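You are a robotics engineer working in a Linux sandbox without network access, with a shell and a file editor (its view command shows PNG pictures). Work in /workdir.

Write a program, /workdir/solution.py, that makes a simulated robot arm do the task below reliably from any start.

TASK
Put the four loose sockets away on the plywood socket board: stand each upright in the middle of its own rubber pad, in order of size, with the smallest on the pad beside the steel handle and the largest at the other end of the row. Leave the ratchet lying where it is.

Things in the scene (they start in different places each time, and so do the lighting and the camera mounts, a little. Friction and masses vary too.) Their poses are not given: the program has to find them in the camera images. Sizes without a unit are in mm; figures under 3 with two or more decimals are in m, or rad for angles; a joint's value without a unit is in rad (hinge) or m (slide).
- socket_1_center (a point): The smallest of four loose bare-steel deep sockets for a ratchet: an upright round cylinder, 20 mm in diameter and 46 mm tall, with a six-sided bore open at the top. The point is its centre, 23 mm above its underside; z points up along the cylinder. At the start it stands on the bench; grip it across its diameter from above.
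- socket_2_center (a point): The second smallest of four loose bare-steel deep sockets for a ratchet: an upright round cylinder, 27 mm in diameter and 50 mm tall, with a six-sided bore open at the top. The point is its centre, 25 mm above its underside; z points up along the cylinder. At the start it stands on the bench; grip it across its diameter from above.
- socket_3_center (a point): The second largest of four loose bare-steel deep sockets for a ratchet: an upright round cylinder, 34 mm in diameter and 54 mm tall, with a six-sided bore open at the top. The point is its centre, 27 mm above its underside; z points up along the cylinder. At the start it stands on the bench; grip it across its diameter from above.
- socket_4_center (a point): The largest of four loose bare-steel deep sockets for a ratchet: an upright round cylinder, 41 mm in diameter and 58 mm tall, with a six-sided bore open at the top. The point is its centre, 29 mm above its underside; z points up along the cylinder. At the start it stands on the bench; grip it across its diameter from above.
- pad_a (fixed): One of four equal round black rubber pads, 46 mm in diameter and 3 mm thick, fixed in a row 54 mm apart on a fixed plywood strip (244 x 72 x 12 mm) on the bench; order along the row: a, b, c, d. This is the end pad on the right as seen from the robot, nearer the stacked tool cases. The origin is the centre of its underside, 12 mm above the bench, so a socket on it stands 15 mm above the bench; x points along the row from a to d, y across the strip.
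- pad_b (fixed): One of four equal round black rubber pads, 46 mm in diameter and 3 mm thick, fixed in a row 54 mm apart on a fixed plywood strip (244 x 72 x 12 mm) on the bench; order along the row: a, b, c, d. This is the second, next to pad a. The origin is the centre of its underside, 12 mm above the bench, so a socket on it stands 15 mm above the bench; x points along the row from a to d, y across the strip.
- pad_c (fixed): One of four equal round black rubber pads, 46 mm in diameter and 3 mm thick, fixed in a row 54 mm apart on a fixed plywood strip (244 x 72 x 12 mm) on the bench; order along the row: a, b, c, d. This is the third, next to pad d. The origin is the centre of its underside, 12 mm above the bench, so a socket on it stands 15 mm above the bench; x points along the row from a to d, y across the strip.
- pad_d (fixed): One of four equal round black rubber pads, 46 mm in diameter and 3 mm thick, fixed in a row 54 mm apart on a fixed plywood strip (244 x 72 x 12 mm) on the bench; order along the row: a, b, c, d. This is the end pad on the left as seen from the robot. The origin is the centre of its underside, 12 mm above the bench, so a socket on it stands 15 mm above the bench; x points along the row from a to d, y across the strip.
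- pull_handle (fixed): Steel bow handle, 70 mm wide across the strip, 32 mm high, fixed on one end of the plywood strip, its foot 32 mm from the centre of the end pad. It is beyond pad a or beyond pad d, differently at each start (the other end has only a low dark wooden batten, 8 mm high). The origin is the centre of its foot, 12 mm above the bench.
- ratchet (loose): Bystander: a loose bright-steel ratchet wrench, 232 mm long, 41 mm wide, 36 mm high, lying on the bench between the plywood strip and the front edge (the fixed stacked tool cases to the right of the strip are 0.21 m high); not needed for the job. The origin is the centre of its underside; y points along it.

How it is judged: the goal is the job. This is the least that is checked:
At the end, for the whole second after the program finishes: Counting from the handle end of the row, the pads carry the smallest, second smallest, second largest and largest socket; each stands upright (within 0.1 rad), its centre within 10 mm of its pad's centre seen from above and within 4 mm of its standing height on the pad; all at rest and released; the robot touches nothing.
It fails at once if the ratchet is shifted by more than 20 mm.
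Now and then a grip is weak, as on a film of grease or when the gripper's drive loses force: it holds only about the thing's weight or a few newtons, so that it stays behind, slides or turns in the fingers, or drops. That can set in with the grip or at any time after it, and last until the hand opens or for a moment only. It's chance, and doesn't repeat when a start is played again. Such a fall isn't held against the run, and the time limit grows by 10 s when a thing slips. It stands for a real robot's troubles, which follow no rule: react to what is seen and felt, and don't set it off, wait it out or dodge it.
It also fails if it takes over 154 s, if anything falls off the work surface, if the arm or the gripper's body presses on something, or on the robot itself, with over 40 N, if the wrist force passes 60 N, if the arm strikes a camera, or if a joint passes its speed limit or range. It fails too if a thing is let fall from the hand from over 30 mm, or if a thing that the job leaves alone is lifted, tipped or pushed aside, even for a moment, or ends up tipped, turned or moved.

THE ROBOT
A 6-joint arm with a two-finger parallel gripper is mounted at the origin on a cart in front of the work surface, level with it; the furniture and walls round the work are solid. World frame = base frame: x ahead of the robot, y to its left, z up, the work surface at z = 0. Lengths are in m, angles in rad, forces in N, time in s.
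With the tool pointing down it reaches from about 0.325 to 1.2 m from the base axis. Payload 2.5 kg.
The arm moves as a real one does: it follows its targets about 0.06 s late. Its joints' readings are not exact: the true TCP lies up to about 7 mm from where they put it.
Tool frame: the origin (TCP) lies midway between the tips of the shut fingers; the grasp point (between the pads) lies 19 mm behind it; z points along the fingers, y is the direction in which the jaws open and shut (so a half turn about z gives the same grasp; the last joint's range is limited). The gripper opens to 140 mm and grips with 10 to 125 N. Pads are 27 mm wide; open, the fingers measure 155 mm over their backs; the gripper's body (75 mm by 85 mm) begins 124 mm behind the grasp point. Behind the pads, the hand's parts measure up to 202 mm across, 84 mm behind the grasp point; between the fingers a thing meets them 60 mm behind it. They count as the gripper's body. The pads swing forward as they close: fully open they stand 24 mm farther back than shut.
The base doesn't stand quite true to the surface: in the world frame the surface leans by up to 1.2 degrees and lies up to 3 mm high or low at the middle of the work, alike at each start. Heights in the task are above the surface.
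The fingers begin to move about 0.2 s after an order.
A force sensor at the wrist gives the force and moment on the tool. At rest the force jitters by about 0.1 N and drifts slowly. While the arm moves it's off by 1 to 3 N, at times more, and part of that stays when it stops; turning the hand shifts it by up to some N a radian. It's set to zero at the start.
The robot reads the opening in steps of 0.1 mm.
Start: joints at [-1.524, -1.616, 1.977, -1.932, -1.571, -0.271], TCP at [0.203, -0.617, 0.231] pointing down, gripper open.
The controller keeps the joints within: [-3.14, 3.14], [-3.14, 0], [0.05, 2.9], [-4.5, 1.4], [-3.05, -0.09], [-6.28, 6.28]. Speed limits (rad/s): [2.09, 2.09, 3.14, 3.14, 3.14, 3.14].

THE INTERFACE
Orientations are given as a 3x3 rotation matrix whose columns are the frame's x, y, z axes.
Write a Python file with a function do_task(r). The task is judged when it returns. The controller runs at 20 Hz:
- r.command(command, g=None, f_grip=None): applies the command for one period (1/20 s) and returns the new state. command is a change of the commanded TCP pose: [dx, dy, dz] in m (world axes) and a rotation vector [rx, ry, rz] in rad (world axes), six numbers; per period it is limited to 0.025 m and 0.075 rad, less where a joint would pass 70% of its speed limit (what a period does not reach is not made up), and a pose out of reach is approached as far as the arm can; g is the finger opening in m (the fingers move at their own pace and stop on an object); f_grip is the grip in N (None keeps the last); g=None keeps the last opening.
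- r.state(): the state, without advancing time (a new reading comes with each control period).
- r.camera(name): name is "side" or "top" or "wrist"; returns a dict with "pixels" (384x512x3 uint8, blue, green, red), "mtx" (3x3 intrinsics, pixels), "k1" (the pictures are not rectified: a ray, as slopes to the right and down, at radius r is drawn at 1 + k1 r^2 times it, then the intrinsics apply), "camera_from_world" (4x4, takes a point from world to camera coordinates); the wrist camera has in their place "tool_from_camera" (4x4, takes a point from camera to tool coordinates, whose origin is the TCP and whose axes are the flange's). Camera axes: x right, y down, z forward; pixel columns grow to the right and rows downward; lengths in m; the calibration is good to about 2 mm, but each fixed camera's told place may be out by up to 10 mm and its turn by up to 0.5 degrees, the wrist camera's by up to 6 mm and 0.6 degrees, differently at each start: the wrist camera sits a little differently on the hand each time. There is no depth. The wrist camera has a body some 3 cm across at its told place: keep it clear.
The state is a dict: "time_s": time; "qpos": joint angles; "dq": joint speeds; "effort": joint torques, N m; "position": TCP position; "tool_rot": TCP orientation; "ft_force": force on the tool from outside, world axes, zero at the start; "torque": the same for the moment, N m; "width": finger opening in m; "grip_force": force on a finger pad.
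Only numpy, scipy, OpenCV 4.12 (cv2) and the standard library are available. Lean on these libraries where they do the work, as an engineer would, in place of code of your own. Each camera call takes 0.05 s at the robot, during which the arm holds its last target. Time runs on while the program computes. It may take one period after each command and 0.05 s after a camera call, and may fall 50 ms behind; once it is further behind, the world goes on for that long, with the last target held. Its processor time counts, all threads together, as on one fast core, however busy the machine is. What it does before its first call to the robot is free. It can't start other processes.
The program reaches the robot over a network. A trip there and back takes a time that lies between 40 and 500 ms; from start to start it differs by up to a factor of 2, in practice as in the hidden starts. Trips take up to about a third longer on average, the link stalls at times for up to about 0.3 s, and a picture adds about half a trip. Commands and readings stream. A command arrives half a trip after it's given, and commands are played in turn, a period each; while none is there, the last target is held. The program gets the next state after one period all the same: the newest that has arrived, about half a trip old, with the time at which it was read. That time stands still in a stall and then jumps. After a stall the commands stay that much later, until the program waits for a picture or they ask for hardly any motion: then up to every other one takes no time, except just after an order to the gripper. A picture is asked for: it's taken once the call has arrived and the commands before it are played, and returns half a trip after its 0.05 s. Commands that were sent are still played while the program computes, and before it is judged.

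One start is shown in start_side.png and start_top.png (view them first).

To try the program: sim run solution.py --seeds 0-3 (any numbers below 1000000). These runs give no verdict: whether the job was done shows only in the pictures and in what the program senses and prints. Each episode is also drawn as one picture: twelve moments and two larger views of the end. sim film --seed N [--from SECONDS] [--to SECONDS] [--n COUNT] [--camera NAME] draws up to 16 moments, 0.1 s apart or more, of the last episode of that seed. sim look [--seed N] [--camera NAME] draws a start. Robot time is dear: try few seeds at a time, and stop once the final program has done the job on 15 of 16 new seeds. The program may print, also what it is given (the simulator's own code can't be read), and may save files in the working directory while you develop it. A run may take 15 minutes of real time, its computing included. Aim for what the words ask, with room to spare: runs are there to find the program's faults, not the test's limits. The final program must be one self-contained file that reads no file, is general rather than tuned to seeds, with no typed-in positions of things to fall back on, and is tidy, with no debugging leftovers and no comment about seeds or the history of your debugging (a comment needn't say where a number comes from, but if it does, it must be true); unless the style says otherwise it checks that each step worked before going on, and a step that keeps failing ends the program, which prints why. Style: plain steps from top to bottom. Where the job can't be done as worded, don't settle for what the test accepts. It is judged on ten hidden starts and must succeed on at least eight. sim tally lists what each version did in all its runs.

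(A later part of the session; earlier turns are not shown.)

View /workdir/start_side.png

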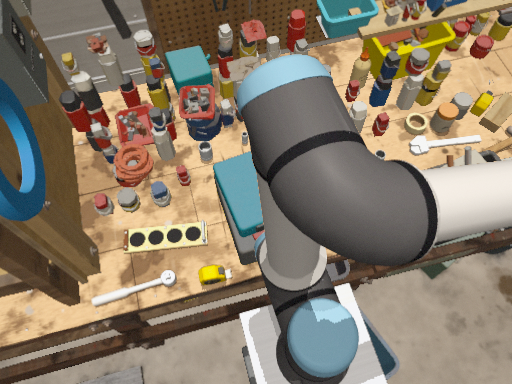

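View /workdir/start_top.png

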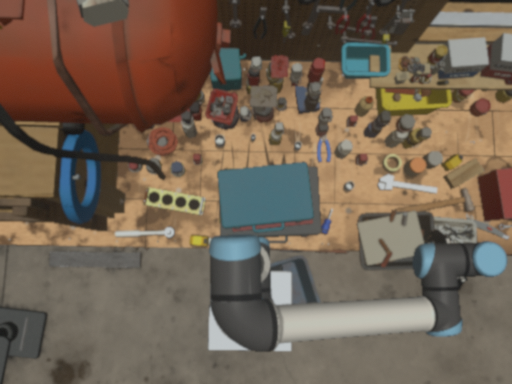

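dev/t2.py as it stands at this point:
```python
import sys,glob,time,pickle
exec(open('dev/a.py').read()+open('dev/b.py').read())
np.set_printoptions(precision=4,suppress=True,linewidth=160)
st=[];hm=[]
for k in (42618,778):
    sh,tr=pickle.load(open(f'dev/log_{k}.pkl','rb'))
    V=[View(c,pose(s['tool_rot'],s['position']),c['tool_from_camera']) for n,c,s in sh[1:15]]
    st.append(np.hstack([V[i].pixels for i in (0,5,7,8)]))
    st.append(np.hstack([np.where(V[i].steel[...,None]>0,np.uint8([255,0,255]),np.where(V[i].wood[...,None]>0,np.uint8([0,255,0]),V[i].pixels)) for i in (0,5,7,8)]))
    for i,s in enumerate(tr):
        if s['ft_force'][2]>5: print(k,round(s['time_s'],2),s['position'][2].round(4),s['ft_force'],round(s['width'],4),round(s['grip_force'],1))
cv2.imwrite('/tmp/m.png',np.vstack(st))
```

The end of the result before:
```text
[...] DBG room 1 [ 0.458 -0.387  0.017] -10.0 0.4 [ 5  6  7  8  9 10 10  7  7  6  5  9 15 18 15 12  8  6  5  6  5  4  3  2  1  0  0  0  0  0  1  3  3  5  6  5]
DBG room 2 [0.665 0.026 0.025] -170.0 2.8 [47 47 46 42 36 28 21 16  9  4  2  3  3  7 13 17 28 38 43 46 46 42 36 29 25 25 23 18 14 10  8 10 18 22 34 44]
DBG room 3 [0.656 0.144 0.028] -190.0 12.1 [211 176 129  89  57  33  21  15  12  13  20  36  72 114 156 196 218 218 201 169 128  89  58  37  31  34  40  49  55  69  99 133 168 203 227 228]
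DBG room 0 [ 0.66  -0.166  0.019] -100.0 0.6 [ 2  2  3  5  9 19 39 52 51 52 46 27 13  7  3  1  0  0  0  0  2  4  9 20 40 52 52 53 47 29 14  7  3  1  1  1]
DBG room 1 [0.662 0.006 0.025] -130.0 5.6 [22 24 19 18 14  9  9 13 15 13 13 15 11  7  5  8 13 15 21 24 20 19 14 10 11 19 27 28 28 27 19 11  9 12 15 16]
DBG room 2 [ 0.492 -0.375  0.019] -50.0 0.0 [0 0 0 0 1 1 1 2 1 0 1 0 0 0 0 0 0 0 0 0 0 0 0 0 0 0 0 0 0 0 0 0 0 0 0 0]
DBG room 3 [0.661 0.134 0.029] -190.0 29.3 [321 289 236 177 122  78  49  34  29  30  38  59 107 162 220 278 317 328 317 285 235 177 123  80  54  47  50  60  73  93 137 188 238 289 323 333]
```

```bash
cd /workdir; mkdir -p dev/old; mv dev/log_* dev/sv_* dev/old; cat dev/a.py dev/b.py dev/wrap.py > dev/run.py; sim run dev/run.py --seeds 6-9 | cut -c1-170 | grep -v "calib\|handle"
```

```text
seed 6: ran (62.22 s, 1.12 s of it while the program computed)
  peaks (forces smoothed over 0.04 s; joint_speed as a share of its limit): {'wrist_N': 35.87, 'joint_speed': 0.64}
  printed:
    DBG [(2, array([ 0.4713, -0.3725,  0.0236]), np.float64(0.41)), (3, array([ 0.6624, -0.1738,  0.0296]), np.float64(0.44)), (0, array([0.6519, 0.0272, 0.0269]), np.flo
    DBG room 0 [0.652 0.027 0.027] -145.0 1.2 [9 9 7 8 8 7 5 4 4 2 1 1 1 1 1 1 2 3 5 7 7 8 8 7 5 4 5 4 5 5 5 3 3 4 6 7]
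    DBG near 22.6417 [-0.0002 -0.0008 -0.    ] 0.6569409147861646
    DBG width 0.017928 12.322763353586197
    DBG width 0.017928 12.18154102563858
    DBG touch True 0.003884137826978308
    DBG placed 30.2167 [-0.0011  0.0007  0.023 ] 5.110593375335499
    DBG room 1 [0.662 0.11  0.029] -175.0 28.1 [261 287 289 273 242 199 151 103  64  43  33  28  30  42  69 113 161 208 253 284 287 272 241 199 152 104  68  53  49  52  6
    DBG near 32.875 [ 0.0001 -0.0004 -0.    ] 0.6986586824000748
    DBG width 0.025164 12.291850447654724
    DBG width 0.025164 12.10240289568901
    DBG touch True 0.003210247012826545
    DBG placed 40.725 [-0.001  -0.0002  0.025 ] 0.46056443972661915
    DBG room 2 [ 0.471 -0.373  0.024] -15.0 0.0 [0 0 0 0 0 0 0 0 0 0 0 0 0 1 1 2 2 1 0 0 0 0 0 0 0 0 0 0 0 0 0 0 0 0 0 0]
    DBG near 43.9417 [ 0.0006 -0.0005 -0.    ] 0.7593681271535382
    DBG width 0.032292 10.149664878845215
    DBG width 0.0 0.0
    DBG room 3 [ 0.662 -0.174  0.03 ] -95.0 0.3 [ 0  1  2  3  3  3  5 17 35 44 43 45 35 16  7  4  2  0  0  0  0  0  1  4  8 21 37 44 43 45 35 17  7  4  2  1]
    DBG near 52.7667 [-0.     -0.0017 -0.    ] 1.101268051736728
    DBG width 0.039312 11.585785746574402
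    DBG width 0.039312 11.257090419530869
    DBG touch True 0.0037816060820478684
    DBG placed 60.8667 [-0.0001  0.0011  0.029 ] 1.2995004419126226
    log 44177
seed 7: ran (63.42 s, 1.26 s of it while the program computed)
  peaks (forces smoothed over 0.04 s; joint_speed as a share of its limit): {'wrist_N': 34.84, 'joint_speed': 0.56}
  printed:
    DBG [(3, array([ 0.4742, -0.3761,  0.0212]), np.float64(0.53)), (1, array([0.6409, 0.0245, 0.0246]), np.float64(0.6)), (0, array([ 0.6463, -0.1612,  0.0205]), np.floa
    DBG room 0 [ 0.646 -0.161  0.02 ] -115.0 1.0 [ 2  2  3  6  9 19 41 60 66 65 59 43 22 11  5  2  1  0  1  1  2  5  9 19 41 60 66 65 59 43 22 10  5  2  1  1]
    DBG near 21.8333 [-0.0004 -0.0023 -0.    ] 0.9440521931557205
    DBG width 0.018036 12.44138091802597
    DBG width 0.018036 12.297303378582
    DBG touch True 0.0027667237990570276
    DBG placed 29.7417 [-0.0003  0.001   0.023 ] 0.44578707435269166
    DBG room 1 [0.641 0.024 0.025] -115.0 0.9 [2 1 1 1 2 1 1 1 1 1 1 1 1 1 2 1 1 0 1 1 1 1 2 1 1 1 1 1 1 2 3 2 2 2 1 1]
    DBG near 32.175 [-0.0002 -0.0018 -0.    ] 0.9171418889296332
    DBG width 0.025164 12.365055531263351
    DBG width 0.025164 12.188993990421295
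    DBG touch True 0.003561673050962458
    DBG placed 39.6 [-0.0005  0.0007  0.025 ] 0.5269894221827993
    DBG room 2 [0.662 0.13  0.028] -185.0 31.1 [321 320 304 265 214 160 110  70  45  34  31  35  48  80 130 184 237 287 312 312 297 262 213 160 111  75  58  55  60  69  8
    DBG near 42.3583 [-0.0001 -0.0007 -0.    ] 0.6505364992062949
    DBG width 0.032292 12.191517055034637
    DBG width 0.032292 11.87860295176506
    DBG touch True 0.0039719928496385545
    DBG placed 50.025 [-0.0006  0.0004  0.027 ] 0.361203438468969
    DBG room 3 [ 0.474 -0.376  0.021] -25.0 0.0 [1 1 1 1 1 0 0 0 0 0 0 0 0 1 2 3 1 1 1 1 1 1 0 0 0 0 0 0 0 0 0 0 0 0 0 0]
    DBG near 53.275 [ 0.0007 -0.0006 -0.    ] 0.7039481168951673
    DBG width 0.039528 10.92687651515007
    DBG width 0.039528 10.141302198171616
    DBG touch True 0.0026222279346033855
    DBG placed 62.0667 [ 0.0001 -0.      0.029 ] 1.371004810853706
    log 8728
seed 8: ran (64.64 s, 1.27 s of it while the program computed)
  peaks (forces smoothed over 0.04 s; joint_speed as a share of its limit): {'wrist_N': 35.32, 'joint_speed': 0.58}
  printed:
    DBG [(2, array([ 0.4712, -0.371 ,  0.0202]), np.float64(0.44)), (0, array([ 0.6494, -0.1911,  0.0209]), np.float64(0.62)), (3, array([0.659 , 0.1517, 0.0306]), np.flo
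    DBG room 0 [ 0.649 -0.191  0.021] -70.0 0.4 [ 1  1  1  1  0  0  1  2  2  2  3  4  5  5  4  5  5  2  1  0  0  0  0  3  7  9 10  6  3  4  5  5  4  5  5  2]
    DBG near 22.1833 [ 0.001  -0.0016 -0.    ] 0.7811263992887556
    DBG width 0.018036 12.691247463226318
    DBG width 0.018036 12.61220008134842
    DBG touch True 0.0034017934072321787
    DBG placed 30.275 [0.0001 0.0005 0.023 ] 6.179505820151429
    DBG room 1 [0.67  0.026 0.025] -170.0 4.1 [61 63 61 60 55 50 39 30 24 15  7  4  4  5 10 20 27 39 51 56 59 60 55 50 42 36 37 33 23 17 12 10 17 31 40 52]
    DBG near 32.8917 [-0.0005 -0.0009 -0.    ] 0.7252422137358572
    DBG width 0.025164 12.315587103366852
    DBG width 0.025164 12.12944582104683
    DBG touch True 0.003189777851825417
    DBG placed 40.725 [-0.0006 -0.      0.025 ] 2.7826347430268252
    DBG room 2 [ 0.471 -0.371  0.02 ] -20.0 0.0 [0 0 0 1 0 0 0 1 0 0 0 0 0 1 2 2 1 1 0 0 0 0 0 0 0 0 0 0 0 0 0 0 0 0 0 0]
    DBG near 43.8833 [ 0.0014 -0.0009 -0.    ] 0.8133658159356743
    DBG width 0.032292 12.258985787630081
    DBG width 0.032292 11.766940355300903
    DBG touch True 0.0026016418329887596
    DBG placed 52.5 [0.    0.    0.027] inf
    DBG room 3 [0.659 0.152 0.031] -180.0 24.8 [237 217 179 133  94  65  46  35  28  26  24  29  52  91 132 174 210 224 219 201 169 130  94  67  54  52  54  58  58  61  8
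    DBG near 55.2583 [-0.0014 -0.0009 -0.    ] 0.8229136507100896
    DBG width 0.03942 11.572979539632797
    DBG width 0.039312 11.136263608932495
    DBG touch True 0.004531803145762382
    DBG placed 63.225 [-0.0003  0.0005  0.029 ] 1.0259241381315172
    log 12622
seed 9: ran (59.37 s, 1.18 s of it while the program computed)
  peaks (forces smoothed over 0.04 s; joint_speed as a share of its limit): {'wrist_N': 35.36, 'joint_speed': 0.62}
  printed:
    DBG [(0, array([ 0.4569, -0.3808,  0.0171]), np.float64(0.58)), (2, array([0.6559, 0.1423, 0.0292]), np.float64(0.65)), (1, array([ 0.66  , -0.1862,  0.0227]), np.flo
    DBG room 0 [ 0.457 -0.381  0.017] 0.0 0.1 [ 2  3  3  3  3  2  2  1  0  0  1  2  6 10 14 12  9  5  2  3  3  3  2  2  1  0  0  0  0  0  0  0  0  0  1  2]
    DBG near 21.025 [ 0.001  -0.0006 -0.    ] 0.7293262894142792
    DBG width 0.018036 12.549021542072296
    DBG width 0.018036 12.383691966533661
    DBG touch True 0.003059495201431707
    DBG placed 29.1583 [ 0.0006 -0.0009  0.023 ] 5.0920074488838285
    DBG room 1 [ 0.66  -0.186  0.023] -80.0 0.2 [ 1  1  1  1  0  0  1  3  5  4  6  9  9  6  6  6  4  1  0  0  0  0  1  5  8 11 10  6  6  9  9  6  6  6  4  2]
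    DBG near 32.0667 [ 0.0005 -0.0017 -0.    ] 1.0443001972039592
    DBG width 0.025164 12.224444299936295
    DBG width 0.025164 12.068301290273666
    DBG touch True 0.002700813395054586
    DBG placed 39.9583 [-0.0005  0.0004  0.025 ] 4.606333296800227
    DBG room 2 [0.656 0.142 0.029] -190.0 12.8 [211 196 165 125  87  58  35  21  15  12  13  19  33  65 103 141 176 199 199 185 159 123  87  58  39  33  35  41  45  51  6
    DBG near 42.825 [-0.0002 -0.0005 -0.    ] 0.5943895337568539
    DBG width 0.032292 11.752658933401108
    DBG width 0.0 0.0
    DBG room 3 [ 0.679 -0.011  0.028] -140.0 33.2 [109 112 102  92  78  74  97 119 134 143 136 108  71  37  33  51  71  88 107 111 103  93  80  75 102 129 152 169 165 139
    DBG near 50.575 [ 0.0004 -0.0007 -0.    ] 0.6883943792033937
    DBG width 0.03942 11.513650864362717
    DBG width 0.03942 11.038421988487244
    DBG touch True 0.0016825774998154228
    DBG placed 58.0333 [0.    0.    0.029] inf
    log 22556
seed 6 drawn, picture: /workdir/pics/film_17_6.png
seed 7 drawn, picture: /workdir/pics/film_17_7.png
seed 8 drawn, picture: /workdir/pics/film_17_8.png
seed 9 drawn, picture: /workdir/pics/film_17_9.png
4 run
```

```bash
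cd /workdir; python3 -c "
import pickle,cv2,numpy as np
np.set_printoptions(precision=3,suppress=True,linewidth=200)
for k in (44177,22556):
  sh,tr=pickle.load(open(f'dev/log_{k}.pkl','rb'))
  for a,b in zip(tr,tr[1:]):
    if a['grip_force']>3 and b['grip_force']<3 and b['width']<=a['width']: print(k,'lost',b['time_s'],b['position'])
  for s in tr:
    if s['ft_force'][2]>6 and s['time_s']>55: print(k,round(s['time_s'],2),s['position'][2].round(4),s['ft_force'],round(s['width'],4),round(s['grip_force'],1))
"
```

View /workdir/pics/film_17_6.png

View /workdir/pics/film_17_9.png

```text
44177 lost 46.025 [ 0.471 -0.372  0.05 ]
44177 59.63 0.0352 [-7.263 -1.786 15.554] 0.0393 12.7
44177 59.67 0.0351 [-9.43  -2.994 20.541] 0.0393 13.2
44177 59.73 0.0349 [-13.585  -3.916  28.728] 0.0393 14.0
44177 59.77 0.0348 [-14.243  -4.313  29.587] 0.0393 14.0
44177 59.83 0.0348 [-13.803  -4.103  27.951] 0.0393 13.9
44177 59.88 0.0349 [-13.472  -4.343  27.68 ] 0.0393 13.9
22556 lost 44.7333 [0.655 0.142 0.049]
22556 56.74 0.0307 [-7.185 -0.669 11.738] 0.0394 12.1
22556 56.79 0.0305 [-16.607  -1.794  26.178] 0.0394 13.4
22556 56.84 0.0302 [-18.879  -1.578  29.191] 0.0394 13.7
22556 56.89 0.0301 [-19.158  -1.873  31.035] 0.0394 13.9
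22556 56.94 0.0301 [-18.729  -1.887  29.989] 0.0394 13.8
22556 56.99 0.0301 [-18.414  -1.982  29.458] 0.0394 13.7
```

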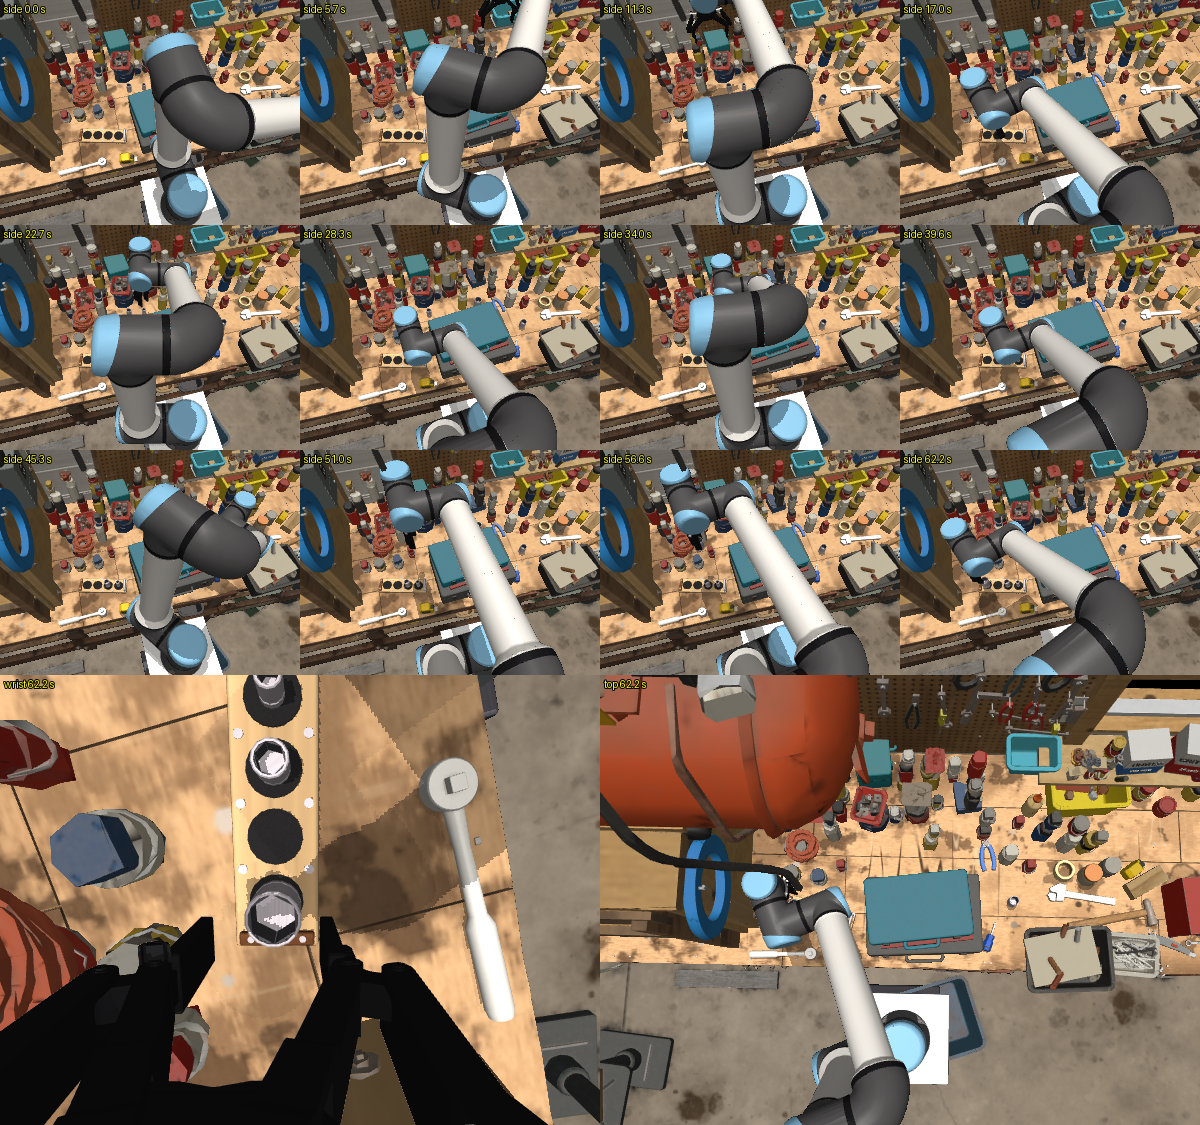

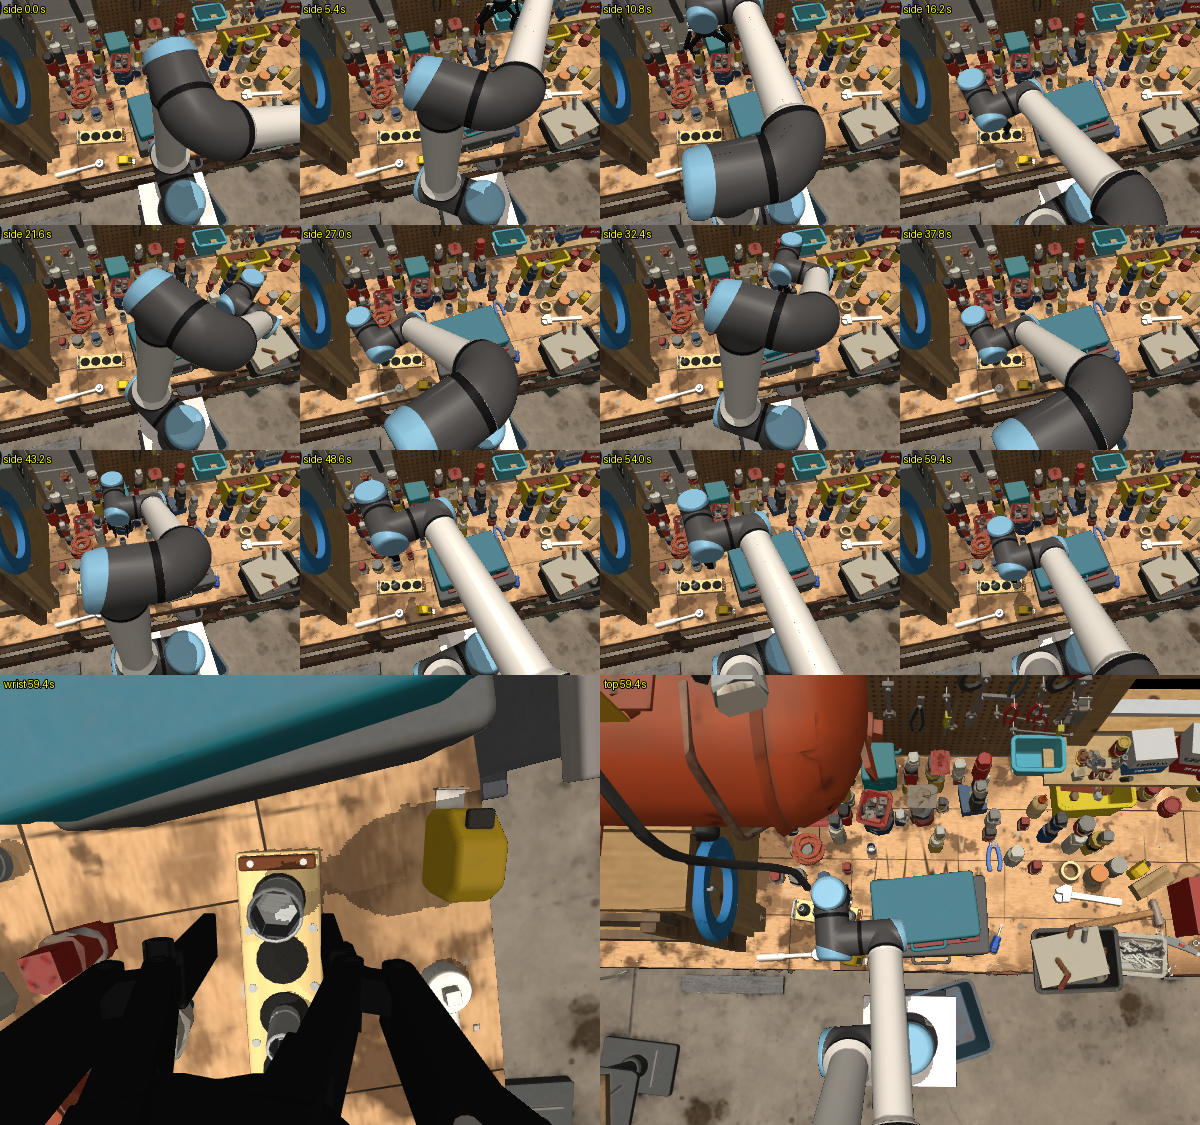

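```bash
cd /workdir; cat > dev/t4.py <<'E'
import sys,glob,time,pickle
exec(open('dev/a.py').read()+open('dev/b.py').read())
rows=[]
for f in sorted(glob.glob('dev/log_*')):
    sh,tr=pickle.load(open(f,'rb'))
    ims=[]
    for i in (18,19,23,-2,-1):
        im=sh[i][1]['pixels'];v=View(sh[i][1],np.eye(4),np.eye(4))
        ims.append(cv2.resize(im[150:290,175:285],None,fx=3.5,fy=3.5,interpolation=cv2.INTER_NEAREST))
        if i in(19,-1):print(f,i,np.median(im[v.wood>0],axis=0),im[165:225:2,228,1],im[165:225:6,228].astype(int)@[-1,0,1])
    rows.append(np.hstack(ims))
cv2.imwrite('/tmp/m.png',np.vstack(rows))
E
python3 dev/t4.py
```

View /tmp/m.png

```text
dev/log_12622.pkl 19 [ 92. 161. 224.] [178 148  99  72  18  24  24  24  23  24  23  52 132  82  85 107 183 146
 181 182 185  96  25  27  25  45 160 237 238 237] [16 51  2  3 12 12 16  8  2 91]
dev/log_12622.pkl -1 [ 75. 133. 187.] [ 97 140 151  12  21  40 108  75  74  72 138 174  43 162 159 157 165 157
 163 156 141 254 250 250 254 177 160 255  31  24] [73 -8 11  7  0 16 13 -6 -5  0]
dev/log_22556.pkl 19 [ 89. 142. 189.] [246 252  58  69  72  72  70  72  70  72  70 151  87  83 133 156  73  54
  58  61  59  57  73 134 179 241 153 149 151 149] [74 30 29 28 20 10 27 28 76 88]
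dev/log_22556.pkl -1 [104. 164. 214.] [ 63 173 166  56  73  88  85  88  80 143 116 161 152 155 148 153 152 156
 154 144 131 135 138 132 139  57  56  58  58  57] [50 28 18 11  7  7  8  8  7 20]
dev/log_44177.pkl 19 [ 99. 156. 201.] [225 171 220 127  14  22  23  21  22  22  23  15  64  64  61 128 160 132
 113   9  16  21  22  13  75 141 185 204 201 203] [ -2  84  -3  -2  -2  -3  -2  -3  -4 105]
dev/log_44177.pkl -1 [ 85. 134. 177.] [213 126 140  17  18  13  98  61  62  60 187 154 125 154 153 135 134 135
 134 135 135 134 122 236 137 135  87  17  20  22] [103  -3  -2   0  -5  -3  -3  -2  -3  -3]
dev/log_8728.pkl 19 [ 99. 156. 206.] [173 141 215 144  19  31  29  30  11  13  11  33  74  62  62  67  83  80
 105  81  77  81  21  25  23  34 103 149 156 154] [  5 105   1   0   2   0   3   2  -3  95]
dev/log_8728.pkl -1 [ 88. 141. 190.] [113  78  75   9   7  69  59  59  61  57  74  49  77  77  74  87 102 100
  96 120 136 142 150 150 155  68  72  65  20  23] [84 -4  3  1  3  1 -1  4  7 -1]
```

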